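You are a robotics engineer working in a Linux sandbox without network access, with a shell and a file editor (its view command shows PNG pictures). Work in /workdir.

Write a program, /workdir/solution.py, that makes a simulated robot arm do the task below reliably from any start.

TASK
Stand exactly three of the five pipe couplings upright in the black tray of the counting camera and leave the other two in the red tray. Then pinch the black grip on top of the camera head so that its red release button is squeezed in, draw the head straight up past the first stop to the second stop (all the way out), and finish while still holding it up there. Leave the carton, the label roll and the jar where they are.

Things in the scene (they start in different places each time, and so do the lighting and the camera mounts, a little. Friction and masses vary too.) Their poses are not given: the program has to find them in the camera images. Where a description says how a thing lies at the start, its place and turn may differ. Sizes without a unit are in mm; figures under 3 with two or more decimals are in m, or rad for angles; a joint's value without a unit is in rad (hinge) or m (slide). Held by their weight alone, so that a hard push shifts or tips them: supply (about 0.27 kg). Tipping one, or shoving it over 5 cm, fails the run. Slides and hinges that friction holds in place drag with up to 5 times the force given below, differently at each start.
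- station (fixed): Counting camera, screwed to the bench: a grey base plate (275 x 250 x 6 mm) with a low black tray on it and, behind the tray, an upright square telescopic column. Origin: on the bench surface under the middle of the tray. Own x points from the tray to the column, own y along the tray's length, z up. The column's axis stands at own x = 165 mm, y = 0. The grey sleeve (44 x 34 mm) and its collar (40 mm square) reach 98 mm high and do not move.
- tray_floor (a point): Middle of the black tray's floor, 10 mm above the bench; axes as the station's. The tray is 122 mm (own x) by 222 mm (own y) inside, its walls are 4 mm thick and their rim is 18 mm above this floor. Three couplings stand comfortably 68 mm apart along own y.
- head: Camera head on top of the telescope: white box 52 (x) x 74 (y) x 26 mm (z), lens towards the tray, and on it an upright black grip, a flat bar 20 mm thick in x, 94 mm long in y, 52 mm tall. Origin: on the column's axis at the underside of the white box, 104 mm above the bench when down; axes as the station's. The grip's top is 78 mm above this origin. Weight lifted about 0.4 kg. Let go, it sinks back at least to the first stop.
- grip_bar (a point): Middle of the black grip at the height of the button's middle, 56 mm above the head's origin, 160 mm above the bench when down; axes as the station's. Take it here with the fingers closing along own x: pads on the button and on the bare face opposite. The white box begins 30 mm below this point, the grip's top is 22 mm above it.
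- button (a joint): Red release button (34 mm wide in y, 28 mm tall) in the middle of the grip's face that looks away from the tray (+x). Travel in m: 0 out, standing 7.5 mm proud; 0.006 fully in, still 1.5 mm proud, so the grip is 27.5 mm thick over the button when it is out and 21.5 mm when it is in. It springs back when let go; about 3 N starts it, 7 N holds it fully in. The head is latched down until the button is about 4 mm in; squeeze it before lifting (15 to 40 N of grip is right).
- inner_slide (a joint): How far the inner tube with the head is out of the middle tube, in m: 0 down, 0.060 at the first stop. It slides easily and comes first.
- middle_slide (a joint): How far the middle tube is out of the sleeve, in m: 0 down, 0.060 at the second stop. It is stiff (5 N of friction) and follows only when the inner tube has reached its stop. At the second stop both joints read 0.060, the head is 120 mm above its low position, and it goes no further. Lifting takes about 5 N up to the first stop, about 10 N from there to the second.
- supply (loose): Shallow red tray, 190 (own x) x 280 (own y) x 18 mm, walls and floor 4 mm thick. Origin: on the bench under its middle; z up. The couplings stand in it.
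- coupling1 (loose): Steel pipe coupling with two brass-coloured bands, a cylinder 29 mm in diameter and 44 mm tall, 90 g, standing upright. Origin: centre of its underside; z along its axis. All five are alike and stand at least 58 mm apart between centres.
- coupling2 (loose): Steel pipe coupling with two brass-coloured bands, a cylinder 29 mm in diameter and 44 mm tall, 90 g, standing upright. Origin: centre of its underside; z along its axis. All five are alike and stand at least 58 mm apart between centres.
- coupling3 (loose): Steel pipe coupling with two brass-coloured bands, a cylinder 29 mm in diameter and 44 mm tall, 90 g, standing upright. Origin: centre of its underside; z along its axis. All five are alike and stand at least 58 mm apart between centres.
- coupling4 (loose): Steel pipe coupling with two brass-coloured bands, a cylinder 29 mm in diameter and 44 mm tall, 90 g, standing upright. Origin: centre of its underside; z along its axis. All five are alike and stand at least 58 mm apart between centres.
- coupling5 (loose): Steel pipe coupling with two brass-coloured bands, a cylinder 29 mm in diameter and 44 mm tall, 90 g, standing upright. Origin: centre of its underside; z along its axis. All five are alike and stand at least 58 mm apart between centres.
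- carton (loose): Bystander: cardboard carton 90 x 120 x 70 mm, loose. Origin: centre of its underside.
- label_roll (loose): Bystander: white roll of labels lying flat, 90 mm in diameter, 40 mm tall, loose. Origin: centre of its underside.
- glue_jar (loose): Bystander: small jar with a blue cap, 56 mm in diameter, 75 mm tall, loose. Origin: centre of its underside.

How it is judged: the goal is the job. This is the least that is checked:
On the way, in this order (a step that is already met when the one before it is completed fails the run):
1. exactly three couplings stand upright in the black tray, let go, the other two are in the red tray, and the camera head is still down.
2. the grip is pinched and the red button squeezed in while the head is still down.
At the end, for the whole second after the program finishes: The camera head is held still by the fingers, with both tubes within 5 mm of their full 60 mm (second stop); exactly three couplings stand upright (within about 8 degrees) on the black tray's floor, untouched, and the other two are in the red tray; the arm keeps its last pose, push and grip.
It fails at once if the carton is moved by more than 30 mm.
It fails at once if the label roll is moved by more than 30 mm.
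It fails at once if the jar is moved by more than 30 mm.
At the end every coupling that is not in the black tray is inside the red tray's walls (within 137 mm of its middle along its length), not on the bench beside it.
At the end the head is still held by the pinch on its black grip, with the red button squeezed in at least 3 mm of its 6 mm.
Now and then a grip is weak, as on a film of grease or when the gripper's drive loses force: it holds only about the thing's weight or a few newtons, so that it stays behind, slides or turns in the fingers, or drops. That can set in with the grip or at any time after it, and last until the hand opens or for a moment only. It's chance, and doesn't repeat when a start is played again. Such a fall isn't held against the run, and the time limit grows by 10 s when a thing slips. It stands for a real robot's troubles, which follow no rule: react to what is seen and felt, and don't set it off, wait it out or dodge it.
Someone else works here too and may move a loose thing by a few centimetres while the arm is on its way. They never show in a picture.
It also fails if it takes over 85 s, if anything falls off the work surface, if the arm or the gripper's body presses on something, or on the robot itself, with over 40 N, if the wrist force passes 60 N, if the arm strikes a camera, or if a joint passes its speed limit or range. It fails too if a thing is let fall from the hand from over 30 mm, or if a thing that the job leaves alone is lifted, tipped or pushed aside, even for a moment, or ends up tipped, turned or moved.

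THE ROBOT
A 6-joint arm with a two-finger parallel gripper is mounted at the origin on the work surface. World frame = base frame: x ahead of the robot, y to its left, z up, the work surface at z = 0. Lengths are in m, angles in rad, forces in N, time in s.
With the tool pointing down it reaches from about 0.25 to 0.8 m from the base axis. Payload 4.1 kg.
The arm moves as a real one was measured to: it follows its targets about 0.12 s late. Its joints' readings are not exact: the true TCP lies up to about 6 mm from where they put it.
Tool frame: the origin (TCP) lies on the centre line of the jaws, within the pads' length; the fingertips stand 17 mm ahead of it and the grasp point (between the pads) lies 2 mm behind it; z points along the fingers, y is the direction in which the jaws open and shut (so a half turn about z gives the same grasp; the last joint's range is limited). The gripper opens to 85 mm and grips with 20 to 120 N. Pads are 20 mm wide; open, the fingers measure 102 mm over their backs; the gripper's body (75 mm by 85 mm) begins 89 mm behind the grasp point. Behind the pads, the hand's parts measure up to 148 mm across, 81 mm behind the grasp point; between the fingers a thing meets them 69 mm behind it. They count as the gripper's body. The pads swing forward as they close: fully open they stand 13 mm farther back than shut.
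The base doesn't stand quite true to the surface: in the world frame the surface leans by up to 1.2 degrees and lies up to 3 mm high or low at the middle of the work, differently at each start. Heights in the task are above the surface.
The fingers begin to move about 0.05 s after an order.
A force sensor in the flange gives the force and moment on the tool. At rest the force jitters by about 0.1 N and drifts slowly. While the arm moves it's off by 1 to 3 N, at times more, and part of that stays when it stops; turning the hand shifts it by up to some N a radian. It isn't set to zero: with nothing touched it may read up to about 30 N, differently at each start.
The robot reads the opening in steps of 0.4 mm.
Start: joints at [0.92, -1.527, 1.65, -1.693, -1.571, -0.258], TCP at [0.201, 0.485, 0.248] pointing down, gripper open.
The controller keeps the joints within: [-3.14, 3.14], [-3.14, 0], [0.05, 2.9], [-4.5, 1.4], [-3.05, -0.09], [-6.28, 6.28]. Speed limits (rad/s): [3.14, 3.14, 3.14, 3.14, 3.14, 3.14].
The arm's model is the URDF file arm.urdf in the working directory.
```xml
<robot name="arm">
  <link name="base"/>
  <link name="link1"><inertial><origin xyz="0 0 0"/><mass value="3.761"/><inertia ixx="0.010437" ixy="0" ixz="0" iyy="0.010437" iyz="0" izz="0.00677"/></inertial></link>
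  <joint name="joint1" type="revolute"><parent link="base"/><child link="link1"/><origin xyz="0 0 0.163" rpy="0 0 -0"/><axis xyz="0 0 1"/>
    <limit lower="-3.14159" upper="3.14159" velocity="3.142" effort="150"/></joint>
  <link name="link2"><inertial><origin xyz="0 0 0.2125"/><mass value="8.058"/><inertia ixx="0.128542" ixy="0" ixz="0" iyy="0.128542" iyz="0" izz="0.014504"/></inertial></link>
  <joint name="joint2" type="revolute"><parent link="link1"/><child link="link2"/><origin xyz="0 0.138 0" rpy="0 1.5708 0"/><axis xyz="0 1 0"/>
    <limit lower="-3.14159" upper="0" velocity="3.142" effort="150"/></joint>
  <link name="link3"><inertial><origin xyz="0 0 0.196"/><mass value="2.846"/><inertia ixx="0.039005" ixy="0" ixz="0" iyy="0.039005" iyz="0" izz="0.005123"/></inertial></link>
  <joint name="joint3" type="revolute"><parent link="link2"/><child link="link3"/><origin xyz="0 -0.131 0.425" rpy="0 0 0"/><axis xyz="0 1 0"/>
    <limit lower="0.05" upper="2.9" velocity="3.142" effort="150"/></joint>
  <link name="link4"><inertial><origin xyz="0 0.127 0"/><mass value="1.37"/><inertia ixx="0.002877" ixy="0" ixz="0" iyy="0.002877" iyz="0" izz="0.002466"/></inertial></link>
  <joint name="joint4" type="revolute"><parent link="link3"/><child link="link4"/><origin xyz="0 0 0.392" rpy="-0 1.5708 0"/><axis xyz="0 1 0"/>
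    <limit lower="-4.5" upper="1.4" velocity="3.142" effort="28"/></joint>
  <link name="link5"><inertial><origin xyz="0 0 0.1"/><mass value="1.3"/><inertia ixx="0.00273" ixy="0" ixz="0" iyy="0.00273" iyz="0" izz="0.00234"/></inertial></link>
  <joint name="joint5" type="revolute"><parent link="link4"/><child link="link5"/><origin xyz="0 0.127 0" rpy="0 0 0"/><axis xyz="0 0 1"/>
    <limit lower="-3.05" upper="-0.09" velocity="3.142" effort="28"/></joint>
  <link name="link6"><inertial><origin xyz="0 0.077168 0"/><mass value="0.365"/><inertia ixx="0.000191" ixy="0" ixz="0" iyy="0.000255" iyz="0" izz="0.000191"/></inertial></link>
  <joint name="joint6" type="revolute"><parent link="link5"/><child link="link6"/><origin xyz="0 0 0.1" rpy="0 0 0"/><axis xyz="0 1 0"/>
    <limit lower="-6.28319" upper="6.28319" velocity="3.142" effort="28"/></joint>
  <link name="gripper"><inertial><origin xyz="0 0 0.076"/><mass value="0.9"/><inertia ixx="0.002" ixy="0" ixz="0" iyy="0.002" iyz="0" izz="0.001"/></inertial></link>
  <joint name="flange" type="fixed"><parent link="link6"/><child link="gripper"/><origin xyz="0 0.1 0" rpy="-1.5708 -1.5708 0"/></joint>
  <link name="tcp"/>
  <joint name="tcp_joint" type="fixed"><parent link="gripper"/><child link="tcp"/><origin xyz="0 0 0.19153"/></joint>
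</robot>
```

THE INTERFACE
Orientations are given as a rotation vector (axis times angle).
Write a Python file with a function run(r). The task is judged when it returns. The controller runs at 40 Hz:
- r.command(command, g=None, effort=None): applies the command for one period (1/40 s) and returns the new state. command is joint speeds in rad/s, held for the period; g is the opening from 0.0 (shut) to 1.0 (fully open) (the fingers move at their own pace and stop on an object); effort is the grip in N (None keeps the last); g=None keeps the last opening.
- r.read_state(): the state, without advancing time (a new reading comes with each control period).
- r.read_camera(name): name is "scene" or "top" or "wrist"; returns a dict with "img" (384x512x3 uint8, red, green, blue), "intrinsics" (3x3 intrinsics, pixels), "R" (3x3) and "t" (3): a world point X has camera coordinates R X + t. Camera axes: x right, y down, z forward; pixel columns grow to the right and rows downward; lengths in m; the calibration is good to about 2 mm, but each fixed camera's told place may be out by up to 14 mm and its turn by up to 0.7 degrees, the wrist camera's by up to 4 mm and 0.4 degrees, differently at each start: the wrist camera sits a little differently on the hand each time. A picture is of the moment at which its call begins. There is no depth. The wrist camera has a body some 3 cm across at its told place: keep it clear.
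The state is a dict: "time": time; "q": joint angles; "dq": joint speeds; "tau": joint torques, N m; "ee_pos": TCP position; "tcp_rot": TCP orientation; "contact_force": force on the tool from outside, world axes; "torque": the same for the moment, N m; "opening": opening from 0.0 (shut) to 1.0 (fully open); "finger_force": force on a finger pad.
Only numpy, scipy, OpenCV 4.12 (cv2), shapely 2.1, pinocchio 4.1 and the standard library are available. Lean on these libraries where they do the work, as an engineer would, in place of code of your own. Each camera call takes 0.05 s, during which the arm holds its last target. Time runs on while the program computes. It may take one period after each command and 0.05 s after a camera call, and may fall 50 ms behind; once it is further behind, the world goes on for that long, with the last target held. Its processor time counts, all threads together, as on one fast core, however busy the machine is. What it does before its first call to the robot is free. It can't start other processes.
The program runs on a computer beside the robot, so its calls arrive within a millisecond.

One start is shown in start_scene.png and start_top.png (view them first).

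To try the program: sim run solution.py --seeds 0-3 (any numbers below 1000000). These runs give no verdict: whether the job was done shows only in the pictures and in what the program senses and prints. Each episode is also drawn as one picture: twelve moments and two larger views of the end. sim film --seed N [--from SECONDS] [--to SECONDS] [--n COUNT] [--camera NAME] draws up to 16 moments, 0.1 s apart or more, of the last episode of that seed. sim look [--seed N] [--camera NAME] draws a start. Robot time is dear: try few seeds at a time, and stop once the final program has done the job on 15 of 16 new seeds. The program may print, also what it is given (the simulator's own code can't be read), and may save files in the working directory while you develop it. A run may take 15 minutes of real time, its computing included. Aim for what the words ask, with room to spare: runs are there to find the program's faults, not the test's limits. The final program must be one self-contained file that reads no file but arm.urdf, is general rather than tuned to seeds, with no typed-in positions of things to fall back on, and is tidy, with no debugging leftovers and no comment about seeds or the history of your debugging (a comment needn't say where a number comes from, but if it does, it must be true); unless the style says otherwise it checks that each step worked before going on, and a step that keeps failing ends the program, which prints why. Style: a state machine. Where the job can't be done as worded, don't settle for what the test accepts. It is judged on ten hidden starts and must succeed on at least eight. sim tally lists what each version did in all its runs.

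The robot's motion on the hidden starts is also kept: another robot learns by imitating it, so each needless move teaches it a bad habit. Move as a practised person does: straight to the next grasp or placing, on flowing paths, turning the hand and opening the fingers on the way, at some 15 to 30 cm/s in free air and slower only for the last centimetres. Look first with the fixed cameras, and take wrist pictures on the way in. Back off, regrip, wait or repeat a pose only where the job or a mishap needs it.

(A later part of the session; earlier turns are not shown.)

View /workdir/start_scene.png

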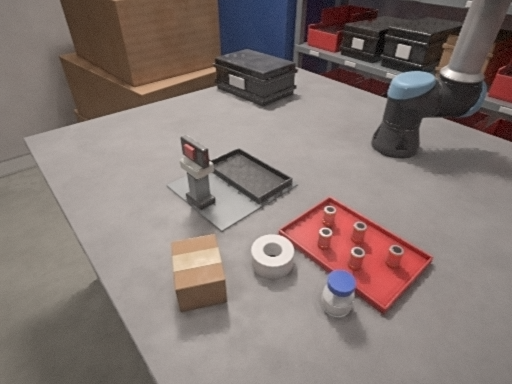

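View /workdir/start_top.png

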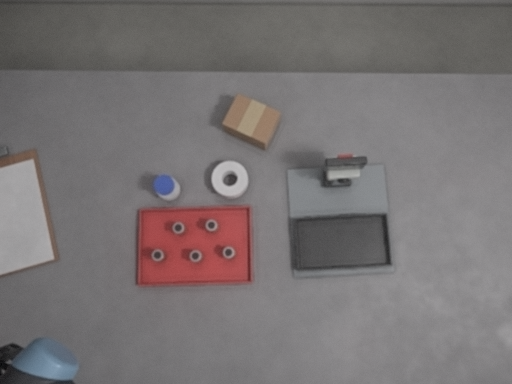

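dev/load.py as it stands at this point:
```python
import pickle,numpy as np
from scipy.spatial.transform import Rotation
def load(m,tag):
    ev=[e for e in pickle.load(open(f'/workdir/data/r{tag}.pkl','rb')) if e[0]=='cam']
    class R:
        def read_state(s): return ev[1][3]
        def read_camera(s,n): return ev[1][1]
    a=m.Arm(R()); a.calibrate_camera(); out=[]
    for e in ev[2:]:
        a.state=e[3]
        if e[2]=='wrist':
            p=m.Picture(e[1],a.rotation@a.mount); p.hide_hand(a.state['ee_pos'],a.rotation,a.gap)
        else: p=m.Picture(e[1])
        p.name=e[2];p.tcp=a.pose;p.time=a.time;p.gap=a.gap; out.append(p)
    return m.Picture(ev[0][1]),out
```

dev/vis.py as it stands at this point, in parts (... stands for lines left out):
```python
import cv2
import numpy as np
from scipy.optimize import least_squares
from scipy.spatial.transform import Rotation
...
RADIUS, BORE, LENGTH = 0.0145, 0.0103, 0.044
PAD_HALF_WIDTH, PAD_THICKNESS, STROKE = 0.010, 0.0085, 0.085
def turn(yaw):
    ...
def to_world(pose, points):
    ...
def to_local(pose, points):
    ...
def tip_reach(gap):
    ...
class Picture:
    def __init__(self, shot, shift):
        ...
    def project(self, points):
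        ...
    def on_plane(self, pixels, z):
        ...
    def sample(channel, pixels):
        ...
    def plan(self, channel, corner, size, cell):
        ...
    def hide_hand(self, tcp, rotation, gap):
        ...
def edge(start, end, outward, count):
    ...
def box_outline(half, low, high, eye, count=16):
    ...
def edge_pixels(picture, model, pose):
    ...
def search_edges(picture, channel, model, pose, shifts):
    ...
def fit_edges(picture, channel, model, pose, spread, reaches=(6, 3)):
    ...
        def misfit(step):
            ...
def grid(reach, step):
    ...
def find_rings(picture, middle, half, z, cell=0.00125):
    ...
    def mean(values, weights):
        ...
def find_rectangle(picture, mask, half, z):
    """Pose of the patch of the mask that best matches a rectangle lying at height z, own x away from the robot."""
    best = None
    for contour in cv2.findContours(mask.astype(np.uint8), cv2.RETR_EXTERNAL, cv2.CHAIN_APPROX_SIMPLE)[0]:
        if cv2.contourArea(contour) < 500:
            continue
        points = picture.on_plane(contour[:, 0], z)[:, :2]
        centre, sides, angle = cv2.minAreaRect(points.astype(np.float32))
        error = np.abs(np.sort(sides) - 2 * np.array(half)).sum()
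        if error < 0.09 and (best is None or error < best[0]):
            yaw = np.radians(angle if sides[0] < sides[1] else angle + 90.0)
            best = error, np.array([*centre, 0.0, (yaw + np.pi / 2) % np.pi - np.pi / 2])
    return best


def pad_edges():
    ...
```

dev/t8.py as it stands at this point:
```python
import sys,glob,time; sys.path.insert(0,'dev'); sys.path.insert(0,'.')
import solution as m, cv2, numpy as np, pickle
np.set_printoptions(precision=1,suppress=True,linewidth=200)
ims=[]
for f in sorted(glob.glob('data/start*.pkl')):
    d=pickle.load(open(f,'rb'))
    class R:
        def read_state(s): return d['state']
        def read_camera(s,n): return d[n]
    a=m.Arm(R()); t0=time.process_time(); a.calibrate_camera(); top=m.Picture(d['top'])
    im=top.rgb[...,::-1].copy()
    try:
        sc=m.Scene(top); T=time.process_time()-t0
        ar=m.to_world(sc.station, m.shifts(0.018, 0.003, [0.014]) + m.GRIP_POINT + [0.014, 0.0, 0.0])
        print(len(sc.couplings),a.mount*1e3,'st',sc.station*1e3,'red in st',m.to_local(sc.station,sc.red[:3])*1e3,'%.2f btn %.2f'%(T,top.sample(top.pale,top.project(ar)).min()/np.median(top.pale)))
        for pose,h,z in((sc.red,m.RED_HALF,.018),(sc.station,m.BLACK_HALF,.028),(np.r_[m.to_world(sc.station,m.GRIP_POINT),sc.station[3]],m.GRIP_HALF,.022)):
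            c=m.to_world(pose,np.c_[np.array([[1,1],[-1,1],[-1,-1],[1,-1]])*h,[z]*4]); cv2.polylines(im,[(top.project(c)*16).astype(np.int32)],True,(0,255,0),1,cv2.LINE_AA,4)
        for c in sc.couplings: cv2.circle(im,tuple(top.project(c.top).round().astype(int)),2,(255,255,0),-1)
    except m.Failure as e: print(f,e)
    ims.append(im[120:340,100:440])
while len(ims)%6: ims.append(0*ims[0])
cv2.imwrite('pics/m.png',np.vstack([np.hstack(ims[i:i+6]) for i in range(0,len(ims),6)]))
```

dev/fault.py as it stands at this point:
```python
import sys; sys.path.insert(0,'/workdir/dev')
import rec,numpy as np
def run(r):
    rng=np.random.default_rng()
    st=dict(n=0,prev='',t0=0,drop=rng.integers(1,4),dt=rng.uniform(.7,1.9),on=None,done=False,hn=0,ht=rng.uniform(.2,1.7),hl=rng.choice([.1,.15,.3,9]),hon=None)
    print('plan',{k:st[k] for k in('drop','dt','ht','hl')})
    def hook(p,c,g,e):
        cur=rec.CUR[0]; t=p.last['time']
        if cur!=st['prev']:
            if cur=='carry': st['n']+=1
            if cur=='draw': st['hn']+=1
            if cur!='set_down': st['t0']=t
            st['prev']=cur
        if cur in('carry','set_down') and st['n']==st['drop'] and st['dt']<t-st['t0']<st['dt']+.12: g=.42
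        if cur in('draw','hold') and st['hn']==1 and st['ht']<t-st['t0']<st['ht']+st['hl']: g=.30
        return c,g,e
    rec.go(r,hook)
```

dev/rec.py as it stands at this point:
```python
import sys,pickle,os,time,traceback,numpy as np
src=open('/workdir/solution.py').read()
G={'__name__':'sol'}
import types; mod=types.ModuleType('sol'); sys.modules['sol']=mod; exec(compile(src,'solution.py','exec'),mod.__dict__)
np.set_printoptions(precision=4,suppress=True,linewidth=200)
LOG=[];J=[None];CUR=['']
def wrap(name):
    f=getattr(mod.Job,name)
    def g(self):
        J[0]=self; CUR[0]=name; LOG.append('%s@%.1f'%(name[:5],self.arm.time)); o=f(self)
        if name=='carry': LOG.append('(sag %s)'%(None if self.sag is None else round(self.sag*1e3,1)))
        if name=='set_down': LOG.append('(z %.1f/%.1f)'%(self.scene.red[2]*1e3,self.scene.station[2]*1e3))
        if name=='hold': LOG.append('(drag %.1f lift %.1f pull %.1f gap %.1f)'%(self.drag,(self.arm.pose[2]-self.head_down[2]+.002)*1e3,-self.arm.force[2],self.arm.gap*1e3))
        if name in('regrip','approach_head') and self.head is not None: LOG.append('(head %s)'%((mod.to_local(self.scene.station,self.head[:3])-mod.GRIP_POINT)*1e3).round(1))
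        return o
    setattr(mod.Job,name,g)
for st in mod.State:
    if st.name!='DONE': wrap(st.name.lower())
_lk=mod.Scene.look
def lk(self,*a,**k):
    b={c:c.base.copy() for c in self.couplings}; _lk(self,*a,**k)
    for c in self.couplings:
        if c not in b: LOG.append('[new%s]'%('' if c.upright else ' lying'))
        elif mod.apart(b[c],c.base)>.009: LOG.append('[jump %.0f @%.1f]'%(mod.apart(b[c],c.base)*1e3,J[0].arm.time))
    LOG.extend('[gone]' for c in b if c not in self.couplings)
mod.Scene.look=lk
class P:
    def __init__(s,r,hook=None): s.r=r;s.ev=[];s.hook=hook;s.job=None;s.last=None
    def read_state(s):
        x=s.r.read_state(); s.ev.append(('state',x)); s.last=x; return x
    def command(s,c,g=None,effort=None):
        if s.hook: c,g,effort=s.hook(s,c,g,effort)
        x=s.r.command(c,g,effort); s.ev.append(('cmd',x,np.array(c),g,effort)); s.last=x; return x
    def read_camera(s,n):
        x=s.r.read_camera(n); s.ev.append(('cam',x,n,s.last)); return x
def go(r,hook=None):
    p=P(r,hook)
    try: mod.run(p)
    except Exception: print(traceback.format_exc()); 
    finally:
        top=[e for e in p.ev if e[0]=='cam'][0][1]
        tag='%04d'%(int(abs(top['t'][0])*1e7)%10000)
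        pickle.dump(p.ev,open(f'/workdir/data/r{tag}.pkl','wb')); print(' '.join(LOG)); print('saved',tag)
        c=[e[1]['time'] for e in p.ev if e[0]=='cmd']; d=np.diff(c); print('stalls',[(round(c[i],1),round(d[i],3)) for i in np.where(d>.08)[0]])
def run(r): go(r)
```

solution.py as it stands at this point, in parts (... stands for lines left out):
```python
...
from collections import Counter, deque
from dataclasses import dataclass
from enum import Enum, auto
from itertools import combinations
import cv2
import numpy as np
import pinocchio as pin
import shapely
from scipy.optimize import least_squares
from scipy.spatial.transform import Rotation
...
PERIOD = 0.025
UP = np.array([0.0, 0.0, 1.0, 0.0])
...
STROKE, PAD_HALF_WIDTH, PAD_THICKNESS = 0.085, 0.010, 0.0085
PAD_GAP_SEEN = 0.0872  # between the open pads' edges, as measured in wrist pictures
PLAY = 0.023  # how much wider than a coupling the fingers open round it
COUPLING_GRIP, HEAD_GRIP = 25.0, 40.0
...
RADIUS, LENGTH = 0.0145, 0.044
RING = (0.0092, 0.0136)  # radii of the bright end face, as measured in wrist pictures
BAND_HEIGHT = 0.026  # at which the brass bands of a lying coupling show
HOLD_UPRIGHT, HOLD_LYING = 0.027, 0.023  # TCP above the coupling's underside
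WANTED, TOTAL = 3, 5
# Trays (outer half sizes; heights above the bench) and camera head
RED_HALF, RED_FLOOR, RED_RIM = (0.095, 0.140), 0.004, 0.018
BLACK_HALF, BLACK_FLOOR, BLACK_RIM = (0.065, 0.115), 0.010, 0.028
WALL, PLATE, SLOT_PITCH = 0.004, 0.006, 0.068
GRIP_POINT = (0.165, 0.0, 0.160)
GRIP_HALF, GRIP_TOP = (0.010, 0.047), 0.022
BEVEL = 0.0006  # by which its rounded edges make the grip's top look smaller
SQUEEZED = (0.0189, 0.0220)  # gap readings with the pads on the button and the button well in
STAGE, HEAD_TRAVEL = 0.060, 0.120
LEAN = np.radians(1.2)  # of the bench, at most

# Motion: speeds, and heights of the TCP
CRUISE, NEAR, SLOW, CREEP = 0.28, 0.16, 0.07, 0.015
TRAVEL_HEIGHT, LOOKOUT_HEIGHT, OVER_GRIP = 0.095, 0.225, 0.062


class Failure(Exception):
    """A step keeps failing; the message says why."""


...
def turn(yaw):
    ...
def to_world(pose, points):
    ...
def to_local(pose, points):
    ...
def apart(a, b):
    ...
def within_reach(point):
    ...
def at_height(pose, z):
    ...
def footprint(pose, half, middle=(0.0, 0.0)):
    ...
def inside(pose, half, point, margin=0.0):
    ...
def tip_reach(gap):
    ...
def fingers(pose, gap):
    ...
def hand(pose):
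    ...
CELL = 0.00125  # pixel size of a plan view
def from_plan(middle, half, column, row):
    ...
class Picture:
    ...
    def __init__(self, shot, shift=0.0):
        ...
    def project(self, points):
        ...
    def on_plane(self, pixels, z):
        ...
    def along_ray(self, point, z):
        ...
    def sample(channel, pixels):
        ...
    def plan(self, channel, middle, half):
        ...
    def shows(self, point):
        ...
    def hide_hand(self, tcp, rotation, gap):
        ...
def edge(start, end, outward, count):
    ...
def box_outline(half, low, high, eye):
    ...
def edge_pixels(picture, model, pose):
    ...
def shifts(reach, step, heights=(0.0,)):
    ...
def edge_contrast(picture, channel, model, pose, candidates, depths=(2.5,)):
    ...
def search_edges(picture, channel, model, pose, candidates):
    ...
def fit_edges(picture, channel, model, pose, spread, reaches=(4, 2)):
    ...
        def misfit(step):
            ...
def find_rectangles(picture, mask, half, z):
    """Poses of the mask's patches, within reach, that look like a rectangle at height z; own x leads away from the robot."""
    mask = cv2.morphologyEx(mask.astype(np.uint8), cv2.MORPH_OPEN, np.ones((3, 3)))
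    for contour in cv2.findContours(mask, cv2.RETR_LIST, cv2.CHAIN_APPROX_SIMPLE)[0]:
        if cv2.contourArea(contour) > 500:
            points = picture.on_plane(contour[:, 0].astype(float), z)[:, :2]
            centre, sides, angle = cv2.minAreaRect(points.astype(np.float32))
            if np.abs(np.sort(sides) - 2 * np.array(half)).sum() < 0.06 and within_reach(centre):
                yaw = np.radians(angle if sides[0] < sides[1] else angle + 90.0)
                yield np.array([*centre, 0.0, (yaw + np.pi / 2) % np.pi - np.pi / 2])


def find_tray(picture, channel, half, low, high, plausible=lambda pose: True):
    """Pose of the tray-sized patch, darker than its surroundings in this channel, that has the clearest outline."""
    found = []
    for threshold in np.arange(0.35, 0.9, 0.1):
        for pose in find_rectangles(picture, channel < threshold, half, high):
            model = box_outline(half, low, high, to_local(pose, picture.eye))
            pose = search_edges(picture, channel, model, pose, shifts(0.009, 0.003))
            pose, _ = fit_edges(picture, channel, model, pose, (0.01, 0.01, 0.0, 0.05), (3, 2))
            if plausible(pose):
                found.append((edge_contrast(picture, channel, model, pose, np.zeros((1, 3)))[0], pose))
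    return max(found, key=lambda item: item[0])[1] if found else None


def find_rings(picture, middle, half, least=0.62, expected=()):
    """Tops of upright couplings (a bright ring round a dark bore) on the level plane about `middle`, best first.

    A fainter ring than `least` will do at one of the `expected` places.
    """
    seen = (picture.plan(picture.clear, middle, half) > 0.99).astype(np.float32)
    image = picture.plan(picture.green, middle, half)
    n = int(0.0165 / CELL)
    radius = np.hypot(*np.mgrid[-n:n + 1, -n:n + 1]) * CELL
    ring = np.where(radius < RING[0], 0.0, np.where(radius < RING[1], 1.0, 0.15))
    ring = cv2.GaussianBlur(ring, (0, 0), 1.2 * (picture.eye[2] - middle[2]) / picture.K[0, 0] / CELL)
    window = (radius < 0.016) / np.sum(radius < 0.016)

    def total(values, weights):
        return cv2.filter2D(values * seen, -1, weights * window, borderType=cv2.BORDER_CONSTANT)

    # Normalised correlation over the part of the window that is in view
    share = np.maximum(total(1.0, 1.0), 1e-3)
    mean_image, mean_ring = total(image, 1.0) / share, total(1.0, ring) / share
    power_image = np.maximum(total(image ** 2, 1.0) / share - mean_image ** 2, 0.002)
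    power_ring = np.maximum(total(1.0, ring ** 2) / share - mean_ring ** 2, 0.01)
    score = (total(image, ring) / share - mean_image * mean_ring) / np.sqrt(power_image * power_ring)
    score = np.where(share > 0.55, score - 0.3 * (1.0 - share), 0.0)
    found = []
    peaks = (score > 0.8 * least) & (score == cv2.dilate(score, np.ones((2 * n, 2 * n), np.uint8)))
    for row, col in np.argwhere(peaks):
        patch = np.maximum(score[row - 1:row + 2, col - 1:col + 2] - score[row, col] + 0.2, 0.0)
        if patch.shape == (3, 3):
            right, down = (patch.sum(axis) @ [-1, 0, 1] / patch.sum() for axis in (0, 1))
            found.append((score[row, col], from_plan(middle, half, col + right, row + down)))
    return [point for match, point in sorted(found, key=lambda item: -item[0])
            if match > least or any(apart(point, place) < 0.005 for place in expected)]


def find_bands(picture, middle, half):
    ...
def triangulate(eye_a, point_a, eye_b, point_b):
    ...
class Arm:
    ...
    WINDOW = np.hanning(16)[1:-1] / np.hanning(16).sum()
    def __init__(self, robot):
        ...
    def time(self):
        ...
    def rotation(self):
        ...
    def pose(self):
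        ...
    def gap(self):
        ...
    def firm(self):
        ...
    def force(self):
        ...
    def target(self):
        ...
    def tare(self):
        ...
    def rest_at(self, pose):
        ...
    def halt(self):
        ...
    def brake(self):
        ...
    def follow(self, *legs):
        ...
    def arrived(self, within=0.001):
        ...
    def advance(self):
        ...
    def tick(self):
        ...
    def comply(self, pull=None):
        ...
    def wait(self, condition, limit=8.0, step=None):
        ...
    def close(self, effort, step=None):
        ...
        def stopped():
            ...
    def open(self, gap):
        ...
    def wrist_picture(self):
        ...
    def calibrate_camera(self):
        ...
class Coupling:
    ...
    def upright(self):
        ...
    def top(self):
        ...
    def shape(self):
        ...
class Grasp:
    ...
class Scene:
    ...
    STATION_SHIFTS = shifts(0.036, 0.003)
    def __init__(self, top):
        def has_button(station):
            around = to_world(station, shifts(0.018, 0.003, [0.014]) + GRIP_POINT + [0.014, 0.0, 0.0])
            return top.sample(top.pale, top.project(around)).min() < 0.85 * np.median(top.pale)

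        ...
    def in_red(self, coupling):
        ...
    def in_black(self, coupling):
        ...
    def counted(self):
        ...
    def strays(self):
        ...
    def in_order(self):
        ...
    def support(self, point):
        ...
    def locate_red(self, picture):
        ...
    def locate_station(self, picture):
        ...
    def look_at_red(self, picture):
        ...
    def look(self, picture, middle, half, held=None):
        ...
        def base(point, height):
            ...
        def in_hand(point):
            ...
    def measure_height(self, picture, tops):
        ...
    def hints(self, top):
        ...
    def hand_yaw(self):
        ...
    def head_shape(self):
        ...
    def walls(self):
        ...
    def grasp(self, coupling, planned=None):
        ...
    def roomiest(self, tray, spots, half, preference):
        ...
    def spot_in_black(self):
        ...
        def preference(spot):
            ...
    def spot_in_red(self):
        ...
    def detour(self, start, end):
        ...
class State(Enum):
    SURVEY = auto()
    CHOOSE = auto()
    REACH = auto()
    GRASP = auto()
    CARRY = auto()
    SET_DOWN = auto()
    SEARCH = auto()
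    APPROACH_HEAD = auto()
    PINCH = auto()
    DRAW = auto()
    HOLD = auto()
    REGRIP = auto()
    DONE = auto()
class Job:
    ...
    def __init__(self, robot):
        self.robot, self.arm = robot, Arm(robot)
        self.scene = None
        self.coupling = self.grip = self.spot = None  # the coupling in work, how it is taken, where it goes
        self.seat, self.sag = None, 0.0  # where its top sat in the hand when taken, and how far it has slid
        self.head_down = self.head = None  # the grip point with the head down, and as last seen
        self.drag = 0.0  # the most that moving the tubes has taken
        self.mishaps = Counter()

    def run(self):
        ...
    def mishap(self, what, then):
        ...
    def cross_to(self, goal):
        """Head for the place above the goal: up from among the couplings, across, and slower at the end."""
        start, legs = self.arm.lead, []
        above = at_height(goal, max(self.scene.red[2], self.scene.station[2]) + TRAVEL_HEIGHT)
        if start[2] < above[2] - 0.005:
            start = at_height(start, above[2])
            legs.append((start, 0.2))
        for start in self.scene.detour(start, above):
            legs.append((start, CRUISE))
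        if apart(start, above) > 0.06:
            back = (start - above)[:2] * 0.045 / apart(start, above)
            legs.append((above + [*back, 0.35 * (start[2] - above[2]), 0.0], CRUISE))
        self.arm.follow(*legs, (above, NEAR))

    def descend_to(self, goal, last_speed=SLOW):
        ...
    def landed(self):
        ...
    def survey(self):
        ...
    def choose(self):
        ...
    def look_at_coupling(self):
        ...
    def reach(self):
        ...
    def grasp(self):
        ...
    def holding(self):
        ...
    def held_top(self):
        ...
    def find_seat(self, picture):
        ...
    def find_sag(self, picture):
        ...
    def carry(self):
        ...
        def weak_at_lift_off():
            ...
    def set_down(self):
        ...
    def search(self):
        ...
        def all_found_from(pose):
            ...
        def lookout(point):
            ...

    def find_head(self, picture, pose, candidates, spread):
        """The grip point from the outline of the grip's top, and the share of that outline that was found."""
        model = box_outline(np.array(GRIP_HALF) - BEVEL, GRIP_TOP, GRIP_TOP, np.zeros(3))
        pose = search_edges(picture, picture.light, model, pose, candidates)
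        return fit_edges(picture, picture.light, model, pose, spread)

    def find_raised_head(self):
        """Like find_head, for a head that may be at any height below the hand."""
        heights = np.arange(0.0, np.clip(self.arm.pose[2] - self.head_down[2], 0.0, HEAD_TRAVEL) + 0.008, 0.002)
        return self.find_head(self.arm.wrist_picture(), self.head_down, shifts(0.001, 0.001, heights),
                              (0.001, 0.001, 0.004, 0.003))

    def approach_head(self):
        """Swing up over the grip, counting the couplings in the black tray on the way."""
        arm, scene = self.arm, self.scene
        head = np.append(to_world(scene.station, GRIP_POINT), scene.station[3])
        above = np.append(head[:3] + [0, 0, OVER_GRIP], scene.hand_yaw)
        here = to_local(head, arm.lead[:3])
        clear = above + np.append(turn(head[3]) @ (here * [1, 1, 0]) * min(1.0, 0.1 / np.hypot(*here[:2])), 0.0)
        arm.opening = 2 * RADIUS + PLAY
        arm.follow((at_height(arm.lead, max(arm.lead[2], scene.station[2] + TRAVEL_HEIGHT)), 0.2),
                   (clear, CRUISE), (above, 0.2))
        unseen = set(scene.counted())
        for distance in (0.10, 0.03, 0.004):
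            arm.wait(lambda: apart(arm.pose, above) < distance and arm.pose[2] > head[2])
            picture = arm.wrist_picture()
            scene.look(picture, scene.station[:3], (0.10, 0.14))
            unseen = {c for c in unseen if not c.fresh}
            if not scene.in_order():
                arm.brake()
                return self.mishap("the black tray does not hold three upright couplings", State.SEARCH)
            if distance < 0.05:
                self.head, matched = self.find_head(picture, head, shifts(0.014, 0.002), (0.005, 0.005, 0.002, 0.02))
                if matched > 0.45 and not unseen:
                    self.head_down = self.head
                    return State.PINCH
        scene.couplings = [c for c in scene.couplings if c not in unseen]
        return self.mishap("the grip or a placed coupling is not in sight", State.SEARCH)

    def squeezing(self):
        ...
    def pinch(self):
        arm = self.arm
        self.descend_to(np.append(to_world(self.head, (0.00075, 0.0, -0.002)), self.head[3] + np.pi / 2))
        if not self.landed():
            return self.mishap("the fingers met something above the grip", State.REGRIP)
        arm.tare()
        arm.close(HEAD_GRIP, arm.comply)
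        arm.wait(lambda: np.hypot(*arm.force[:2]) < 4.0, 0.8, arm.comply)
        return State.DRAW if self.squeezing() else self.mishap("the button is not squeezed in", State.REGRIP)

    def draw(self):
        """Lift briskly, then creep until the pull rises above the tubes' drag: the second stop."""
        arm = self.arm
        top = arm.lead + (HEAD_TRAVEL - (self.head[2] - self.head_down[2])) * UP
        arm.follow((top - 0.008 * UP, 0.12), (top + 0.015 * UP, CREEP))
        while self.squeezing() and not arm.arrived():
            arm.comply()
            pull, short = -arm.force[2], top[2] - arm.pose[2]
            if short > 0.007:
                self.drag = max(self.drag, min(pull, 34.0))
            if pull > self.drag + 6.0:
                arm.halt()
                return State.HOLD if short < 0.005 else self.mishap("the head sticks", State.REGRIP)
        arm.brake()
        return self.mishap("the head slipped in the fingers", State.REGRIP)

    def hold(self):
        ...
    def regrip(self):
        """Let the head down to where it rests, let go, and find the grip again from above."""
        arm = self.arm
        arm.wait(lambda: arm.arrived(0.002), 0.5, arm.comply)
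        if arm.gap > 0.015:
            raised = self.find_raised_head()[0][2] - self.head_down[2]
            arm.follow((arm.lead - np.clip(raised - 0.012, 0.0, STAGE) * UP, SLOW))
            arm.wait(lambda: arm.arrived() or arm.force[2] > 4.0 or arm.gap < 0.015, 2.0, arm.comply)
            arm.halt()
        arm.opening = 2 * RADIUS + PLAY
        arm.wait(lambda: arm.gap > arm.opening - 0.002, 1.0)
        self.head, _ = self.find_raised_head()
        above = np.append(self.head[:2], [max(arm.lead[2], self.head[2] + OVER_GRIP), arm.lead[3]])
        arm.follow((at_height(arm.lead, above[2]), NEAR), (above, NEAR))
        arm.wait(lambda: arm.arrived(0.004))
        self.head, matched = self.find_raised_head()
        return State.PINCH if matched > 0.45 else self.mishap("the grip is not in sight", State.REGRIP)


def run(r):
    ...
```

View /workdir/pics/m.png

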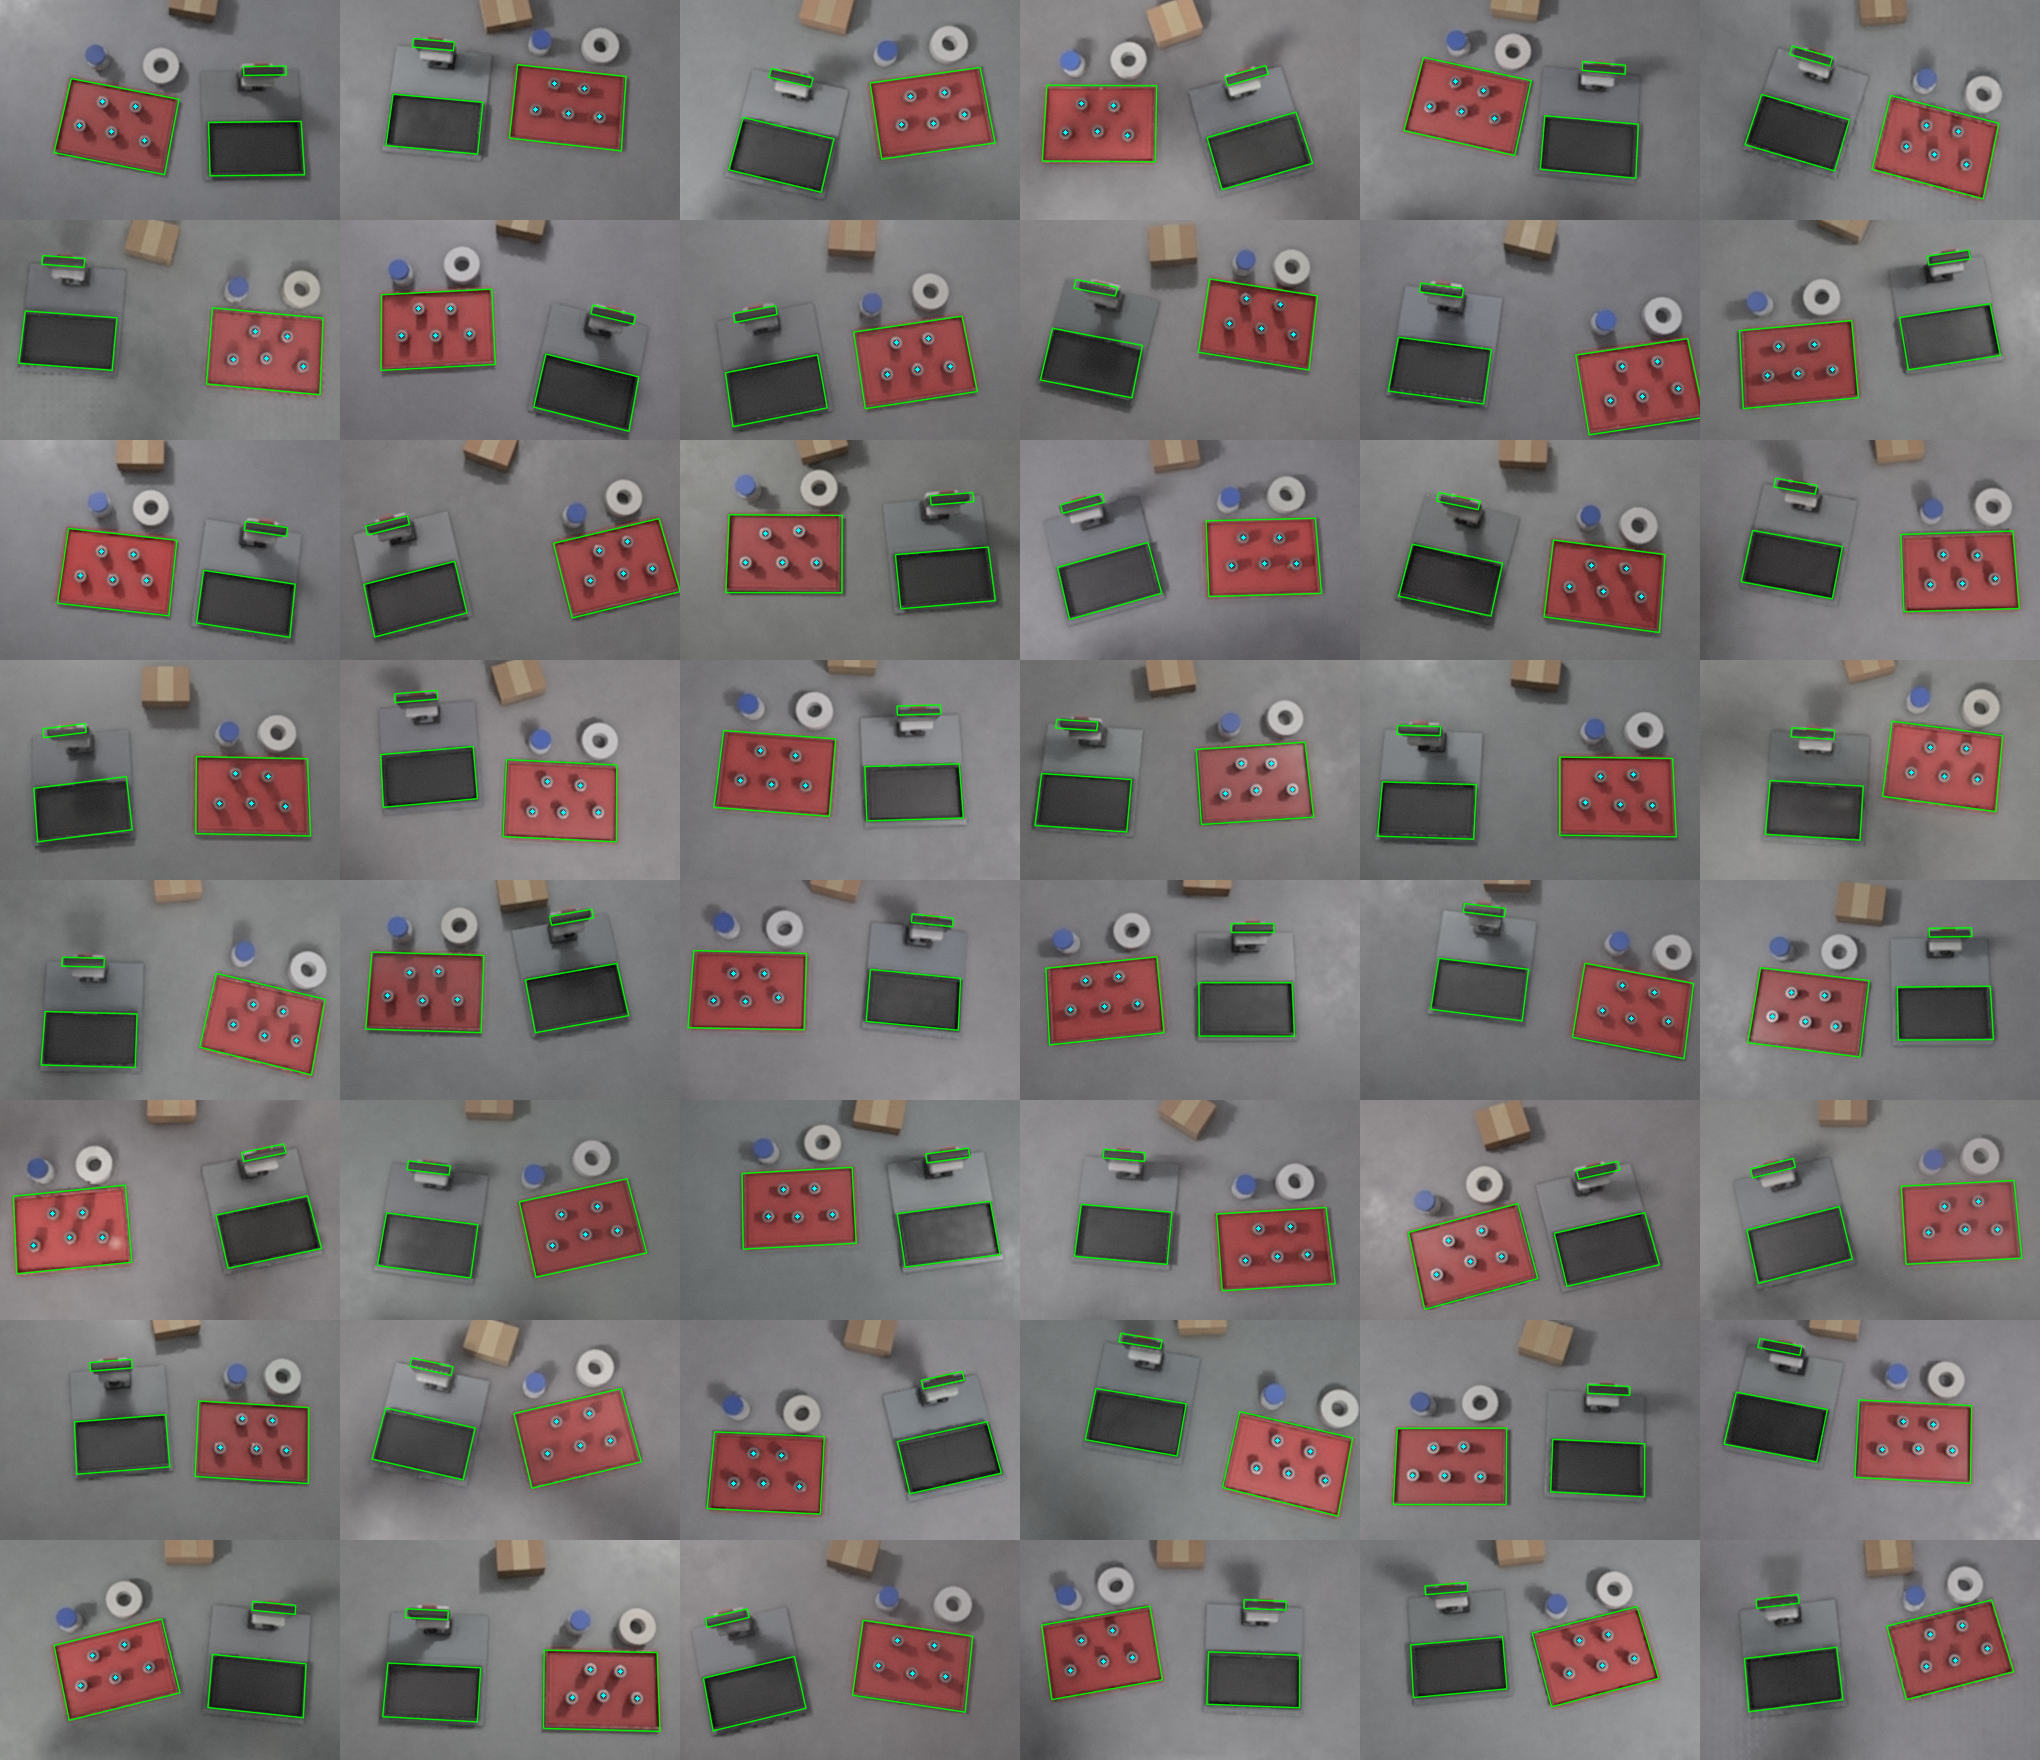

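```bash
cd /workdir; python3 - <<'E'
s=open('solution.py').read()
def rep(a,b):
    global s
    assert s.count(a)==1,a
    s=s.replace(a,b)
rep('''    mask = cv2.morphologyEx(mask.astype(np.uint8), cv2.MORPH_OPEN, np.ones((3, 3)))
    for contour in cv2.findContours(mask, ''','''    for contour in cv2.findContours(mask.astype(np.uint8), ''')
rep('''    found = []
    for threshold in np.arange(0.35, 0.9, 0.1):
        for pose in find_rectangles(picture, channel < threshold, half, high):
''','''    masks = [cv2.morphologyEx((channel < level).astype(np.uint8), cv2.MORPH_OPEN, np.ones((3, 3)))
             for level in np.arange(0.35, 0.9, 0.1)]
    surroundings = cv2.blur(channel, (15, 15))
    masks += [channel < share * surroundings for share in (0.88, 0.94)]  # the walls alone, should the floor glare
    found = []
    for mask in masks:
        for pose in find_rectangles(picture, mask, half, high):
''')
rep("< 0.85 * np.median(top.pale)","< 0.9 * np.median(top.pale)")
rep("= 0.095, 0.225, 0.062","= 0.108, 0.225, 0.062")
rep("shifts(0.014, 0.002)","shifts(0.018, 0.002)")
open('solution.py','w').write(s)
open('/tmp/solution.py','w').write(s.replace("for mask in masks:","for mask in masks[-2:]:"))
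E
python3 dev/t8.py > /tmp/a; sed "s#sys.path.insert(0,'.')#sys.path.insert(0,'/tmp')#" dev/t8.py > /tmp/t8.py; python3 /tmp/t8.py > /tmp/b; grep -c "^5" /tmp/a /tmp/b; diff <(cut -d']' -f2 /tmp/a) <(cut -d']' -f2 /tmp/b) | head -30; awk '{print $(NF-2)}' /tmp/a | sort | tail -1; rm /tmp/solution.py
cat > dev/t9.py <<'E'
import sys; sys.path.insert(0,'dev'); sys.path.insert(0,'.')
import solution as m, numpy as np, pickle
from load import load
np.set_printoptions(precision=1,suppress=True,linewidth=200)
for tag in ('3013','8047','8762'):
    top,P=load(m,tag); j=m.Job.__new__(m.Job); p=P[-4]
    h=np.r_[p.tcp[:3]-[0,0,.062],p.tcp[3]-np.pi/2]; h[:3]=m.to_world(h,(.025,0,0))
    hd,q=j.find_head(p,h,m.shifts(.018,.002),(.005,.005,.002,.02)); print(tag,hd*1e3,q)
    for p in P[-3:]:
        hs=np.arange(0,np.clip(p.tcp[2]-hd[2],0,.12)+.008,.002)
        r,q=j.find_head(p,hd,m.shifts(.001,.001,hs),(.001,.001,.004,.003)); print('   hand %.1f gap %.1f'%((p.tcp[2]-hd[2])*1e3,p.gap*1e3),(r-hd)*1e3,round(q,2))
E
python3 dev/t9.py
```

```text
/tmp/a:48
/tmp/b:47
2c2
<  st [ 522.5  194.8    0.  -204.2
---
> data/start1.pkl the top camera does not show both the red tray and the station
10c10
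<  st [ 444.2  227.6    0.  -158.7
---
>  st [ 442.8  228.6    0.  -149.8
12,13c12,13
<  st [ 499.2 -221.2    0.   139.3
<  st [ 396.  -184.4   -0.  -143.9
---
>  st [ 499.2 -221.3    0.   139.7
>  st [ 396.  -184.4   -0.  -144.2
15,21c15,21
<  st [ 432.1 -240.8    0.    97.2
<  st [455.4 189.8   0.  248.7
<  st [ 435.7  204.8   -0.  -192.2
<  st [ 459.5  203.9   -0.  -169.2
<  st [439.5 202.2  -0.   83.9
<  st [509.5 181.2   0.   79. 
<  st [ 451.8 -139.4    0.    41. 
---
>  st [ 432.1 -240.8    0.    96.6
>  st [455.5 189.8   0.  247.5
>  st [ 435.3  204.     0.  -270.4
>  st [ 459.7  204.    -0.  -172.4
>  st [439.1 202.3  -0.   87.8
>  st [509.5 181.1   0.   78.8
>  st [ 451.8 -139.6    0.    41.7
0.16
3013 [ 618.3  128.8  159.  -239.9] 0.8392857142857143
   hand 117.4 gap 20.0 [  0.3  -0.1 117.2  -0. ] 0.21
   hand 59.6 gap 51.9 [-2.8  0.1 58.1  1.1] 0.7
   hand 118.7 gap 51.9 [-2.2  1.1 67.   0.2] 1.0
8047 [646.7 201.7 161.1 143.2] 1.0
   hand 96.7 gap 18.9 [-0.5  0.  86.6  0.2] 0.57
   hand 39.5 gap 51.9 [-0.7 -0.1 29.1 -0.6] 0.96
   hand 88.6 gap 51.9 [-0.5 -0.4 28.6 -0.3] 0.95
8762 [ 673.6 -129.7  163.6  138.6] 0.8035714285714286
   hand 112.1 gap 23.1 [  0.2   0.7 110.1   0. ] 0.43
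   hand 54.2 gap 51.9 [-0.2  0.4 51.   0.1] 0.93
   hand 110.7 gap 51.9 [-0.2  0.3 50.5  0. ] 0.96
```

```bash
cd /workdir; python3 - <<'E'
s=open('solution.py').read()
def rep(a,b):
    global s
    assert s.count(a)==1,a
    s=s.replace(a,b)
rep('''                    self.head_down = self.head
''','''                    self.head[2] = np.clip(self.head[2], head[2] - 0.007, head[2] + 0.002)
                    self.head_down = self.head
''')
rep("to_world(self.head, (0.00075, 0.0, -0.002))","to_world(self.head, (BUTTON_IN / 2, 0.0, 0.0))")
rep("SQUEEZED = (","BUTTON_IN = 0.0015  # how far the button stands proud when fully in\nSQUEEZED = (")
rep('''    def find_raised_head(self):
        """Like find_head, for a head that may be at any height below the hand."""
        heights = np.arange(0.0, np.clip(self.arm.pose[2] - self.head_down[2], 0.0, HEAD_TRAVEL) + 0.008, 0.002)
        return self.find_head(self.arm.wrist_picture(), self.head_down, shifts(0.001, 0.001, heights),
                              (0.001, 0.001, 0.004, 0.003))
''','''    def find_raised_head(self, most):
        """Like find_head, for a head that may be raised by anything up to `most`."""
        candidates = shifts(0.002, 0.002, np.arange(0.0, max(most, 0.0) + 0.003, 0.002))
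        pose, matched = self.find_head(self.arm.wrist_picture(), self.head_down, candidates, (0.001, 0.001, 0.004, 0.003))
        return at_height(pose, self.head_down[2] + np.clip(pose[2] - self.head_down[2], 0.0, max(most, 0.0))), matched
''')
rep("raised = self.find_raised_head()[0][2]","raised = self.find_raised_head(arm.pose[2] - self.head_down[2])[0][2]")
rep("self.head, _ = self.find_raised_head()","self.head, _ = self.find_raised_head(STAGE)")
rep("self.head, matched = self.find_raised_head()","self.head, matched = self.find_raised_head(STAGE)")
rep('''        arm.follow((top - 0.008 * UP, 0.12), (top + 0.015 * UP, CREEP))
''','''        doubt = 0.007 if self.head is self.head_down else 0.013
        arm.follow((top - (doubt + 0.001) * UP, DRAWING), (top + 0.015 * UP, CREEP))
''')
rep("if short > 0.007:","if short > doubt:")
rep("if short < 0.005 else","if short < doubt - 0.003 else")
rep("CRUISE, NEAR, SLOW, CREEP = 0.28, 0.16, 0.07, 0.015","CRUISE, RISING, NEAR, DRAWING, SLOW, CREEP = 0.28, 0.20, 0.16, 0.12, 0.07, 0.015")
rep("legs.append((start, 0.2))","legs.append((start, RISING))")
rep("TRAVEL_HEIGHT)), 0.2),\n                   (clear, CRUISE), (above, 0.2))","TRAVEL_HEIGHT)), RISING),\n                   (clear, CRUISE), (above, RISING))")
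open('solution.py','w').write(s)
f=open('dev/fault.py').read()
f=f.replace("rng=np.random.default_rng()","rng=np.random.default_rng(int(abs(r.read_state()['contact_force'][0])*1e6))").replace("rng.uniform(.7,1.9)","rng.uniform(.5,1.7)").replace("rng.uniform(.2,1.7)","rng.uniform(0,2.1)")
f=f.replace("            if cur=='draw'","            if cur=='carry' and st['n']==1:\n                for k in rec.J[0].scene.couplings[:]: a=rng.uniform(0,6.28); k.base=k.base+.022*np.array([np.cos(a),np.sin(a),0])\n            if cur=='draw'")
open('dev/fault.py','w').write(f)
r=open('dev/rec.py').read().replace("self.head_down[2]+.002","self.head_down[2]"); open('dev/rec.py','w').write(r)
E
sim run dev/fault.py --seeds 10-15
```

```text
seed 10: ran (35.41 s, 0.13 s of it while the program computed)
  peaks (forces smoothed over 0.04 s; joint_speed as a share of its limit): {'wrist_N': 24.62, 'joint_speed': 0.31}
  printed:
    plan {'drop': np.int64(2), 'dt': 0.6217085477651328, 'ht': 1.0285057306733856, 'hl': np.float64(0.3)}
    12.2 s: the coupling slipped out of the fingers
    27.7 s: the head slipped in the fingers
    Done: three couplings stand in the black tray and the head is held at the second stop.
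    surve@0.0 choos@0.0 reach@0.0 grasp@3.0 carry@4.1 (sag -0.4) set_d@6.3 (z 5.6/8.1) choos@7.9 reach@7.9 [jump 25 @10.0] [jump 25 @10.0] [jump 23 @10.2] grasp@10.2 [jump 20 @10.4] carry@11.4 (sag -0.4) searc@12.2 [new lying] choos@12.5 reach@12.5 [gone] [new lying] grasp@12.8 carry@14.0 (sag 0.4) set_d@16.0 (z 6.3/8.7) choos@17.3 reach@17.3 grasp@19.4 carry@20.7 (sag -1.3) set_d@22.6 (z 6.1/8.4) choos@23.9 appro@23.9 (head [-3.6  0.4 -5.8]) pinch@25.4 draw@26.6 regri@27.7 (head [-3.2  0.1 33.7]) pinch@30.2 draw@31.4 hold@33.5 (drag 15.5 lift 121.9 pull 13.9 gap 19.3)
    saved 7292
    stalls []
seed 11: ran (16.99 s, 0.07 s of it while the program computed)
  peaks (forces smoothed over 0.04 s; joint_speed as a share of its limit): {'wrist_N': 4.57, 'joint_speed': 0.25}
  printed:
    plan {'drop': np.int64(1), 'dt': 1.3821770755953857, 'ht': 1.9157017489373287, 'hl': np.float64(0.3)}
    5.5 s: the coupling slipped out of the fingers
    6.7 s: the coupling has moved
    7.3 s: the coupling has moved
    8.8 s: the fingers missed the coupling
    11.1 s: the fingers missed the coupling
    13.4 s: the fingers missed the coupling
    Stopped: the fingers missed the coupling, 4 times.
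    surve@0.0 choos@0.0 reach@0.0 grasp@2.8 carry@4.0 (sag 0.0) searc@5.5 [new lying] choos@5.9 reach@5.9 [jump 16 @6.3] grasp@6.3 [jump 19 @6.7] choos@6.7 reach@6.7 grasp@6.8 [jump 10 @7.3] choos@7.3 reach@7.3 grasp@7.4 searc@8.8 choos@9.5 reach@9.5 grasp@9.6 searc@11.1 choos@11.8 reach@11.8 grasp@11.9 searc@13.4 choos@14.1 reach@14.1 grasp@14.2
    saved 3013
    stalls []
seed 12: ran (42.18 s, 0.12 s of it while the program computed)
  peaks (forces smoothed over 0.04 s; joint_speed as a share of its limit): {'wrist_N': 21.36, 'joint_speed': 0.62}
  printed:
    plan {'drop': np.int64(1), 'dt': 1.203151374137075, 'ht': 1.1498580548064687, 'hl': np.float64(9.0)}
    4.7 s: the coupling slipped out of the fingers
    34.6 s: the head slipped in the fingers
    Done: three couplings stand in the black tray and the head is held at the second stop.
    surve@0.0 choos@0.0 reach@0.0 grasp@2.2 carry@3.4 (sag 0.0) searc@4.7 [new lying] choos@5.8 reach@5.8 grasp@7.2 carry@8.6 [jump 21 @9.9] [jump 22 @10.4] [jump 21 @10.4] (sag None) set_d@10.4 (z 2.6/2.6) choos@13.3 reach@13.3 [jump 23 @14.2] grasp@14.2 carry@15.4 (sag -0.2) set_d@17.1 (z 2.7/5.6) choos@18.5 reach@18.5 grasp@20.5 carry@21.7 (sag -0.0) set_d@23.4 (z 2.9/6.9) choos@24.6 reach@24.6 grasp@26.4 carry@27.7 (sag 0.6) set_d@29.2 (z 3.1/5.1) choos@30.7 appro@30.7 (head [ -2.4 -16.7   2. ]) pinch@32.2 draw@33.4 regri@34.6 (head [ -3.  -16.8  50.5]) pinch@37.1 draw@38.3 hold@40.2 (drag 12.0 lift 121.6 pull 14.4 gap 19.6)
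    saved 9900
    stalls []
seed 13: ran (44.31 s, 0.06 s of it while the program computed)
  peaks (forces smoothed over 0.04 s; joint_speed as a share of its limit): {'wrist_N': 27.48, 'joint_speed': 0.58}
  printed:
    plan {'drop': np.int64(1), 'dt': 0.8393361785048559, 'ht': 1.913415672441968, 'hl': np.float64(0.1)}
    4.2 s: the coupling slipped out of the fingers
    32.1 s: the coupling shifted in the fingers
    37.1 s: the head slipped in the fingers
    Done: three couplings stand in the black tray and the head is held at the second stop.
    surve@0.0 choos@0.0 reach@0.0 [jump 10 @2.0] [jump 9 @2.0] grasp@2.0 carry@3.2 (sag 0.0) searc@4.2 [jump 22 @5.2] [new lying] choos@5.2 reach@5.2 grasp@6.1 carry@7.4 [jump 22 @8.5] (sag None) set_d@8.5 (z 8.0/8.0) choos@10.9 reach@10.9 [jump 22 @11.6] [jump 10 @11.8] [jump 11 @11.8] [jump 11 @11.8] grasp@11.8 [jump 18 @12.1] carry@13.0 (sag 0.6) set_d@15.3 (z 7.7/6.3) choos@17.2 reach@17.2 [jump 10 @19.3] grasp@19.6 carry@20.8 (sag 0.3) set_d@22.9 (z 7.9/6.0) choos@24.2 reach@24.2 grasp@26.6 carry@27.8 (sag 0.4) set_d@30.0 (z 8.0/6.1) searc@32.1 [new] choos@32.8 appro@32.8 (head [ 2.3  0.3 -4.5]) pinch@33.9 draw@35.1 hold@37.1 (drag 19.5 lift 121.7 pull 12.8 gap 21.7) regri@37.1 (head [ 2.7 -0.3 54.6]) pinch@39.4 draw@40.6 hold@42.4 (drag 19.5 lift 120.8 pull 14.8 gap 19.3)
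    saved 8442
    stalls []
seed 14: ran (37.75 s)
  peaks (forces smoothed over 0.04 s; joint_speed as a share of its limit): {'wrist_N': 23.32, 'joint_speed': 0.45}
  printed:
    plan {'drop': np.int64(1), 'dt': 0.6498560521024325, 'ht': 1.4328476123306773, 'hl': np.float64(0.1)}
    4.1 s: the coupling slipped out of the fingers
    5.3 s: the coupling has moved
    30.4 s: the head slipped in the fingers
    Done: three couplings stand in the black tray and the head is held at the second stop.
    surve@0.0 choos@0.0 reach@0.0 grasp@2.1 carry@3.3 (sag 0.0) searc@4.1 [jump 22 @4.4] [jump 22 @4.4] [new lying] choos@4.4 reach@4.4 [jump 22 @4.8] [jump 45 @4.8] [jump 20 @5.1] [jump 26 @5.1] grasp@5.1 [jump 13 @5.3] choos@5.3 reach@5.3 grasp@5.9 carry@7.1 (sag 0.2) set_d@9.7 (z 2.6/4.7) choos@11.5 reach@11.5 grasp@14.2 carry@15.4 (sag 0.3) set_d@17.9 (z 2.7/5.0) choos@19.2 reach@19.2 grasp@21.5 carry@22.7 (sag 0.5) set_d@24.7 (z 2.7/2.1) choos@26.2 appro@26.2 (head [ 0.6 -9.7  1.8]) pinch@27.7 draw@28.9 regri@30.4 (head [ 0.1 -9.2 57.4]) pinch@32.8 draw@34.0 hold@35.9 (drag 17.7 lift 121.5 pull 15.2 gap 19.3)
    saved 6915
    stalls []
seed 15: ran (34.05 s)
  peaks (forces smoothed over 0.04 s; joint_speed as a share of its limit): {'wrist_N': 22.97, 'joint_speed': 0.27}
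  printed:
    plan {'drop': np.int64(1), 'dt': 0.6547212156067529, 'ht': 1.6237244777198825, 'hl': np.float64(0.15)}
    4.4 s: the grip on the coupling is weak
    11.0 s: the coupling has moved
    26.7 s: the head slipped in the fingers
    Done: three couplings stand in the black tray and the head is held at the second stop.
    surve@0.0 choos@0.0 reach@0.0 grasp@2.8 carry@4.0 (sag 0.0) grasp@4.4 carry@5.2 (sag -0.1) set_d@7.0 (z -11.5/-5.2) choos@8.3 reach@8.3 [jump 32 @10.5] [jump 16 @10.5] grasp@10.5 [jump 29 @11.0] [jump 18 @11.0] choos@11.0 reach@11.0 grasp@11.7 carry@12.9 (sag 0.3) set_d@14.7 (z -7.0/-2.7) choos@16.1 reach@16.1 grasp@18.0 carry@19.2 (sag 0.1) set_d@20.9 (z -5.5/-1.3) choos@22.2 appro@22.2 (head [ 1.6 -3.1  1.4]) pinch@23.7 draw@25.0 regri@26.7 (head [-0.4 -5.2 59.7]) pinch@29.1 draw@30.3 hold@32.1 (drag 17.3 lift 121.3 pull 14.5 gap 19.6)
    saved 6784
    stalls []
seed 10 drawn, picture: /workdir/pics/film_76_10.png
seed 11 drawn, picture: /workdir/pics/film_76_11.png
seed 12 drawn, picture: /workdir/pics/film_76_12.png
seed 13 drawn, picture: /workdir/pics/film_76_13.png
seed 14 drawn, picture: /workdir/pics/film_76_14.png
seed 15 drawn, picture: /workdir/pics/film_76_15.png
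6 run
```

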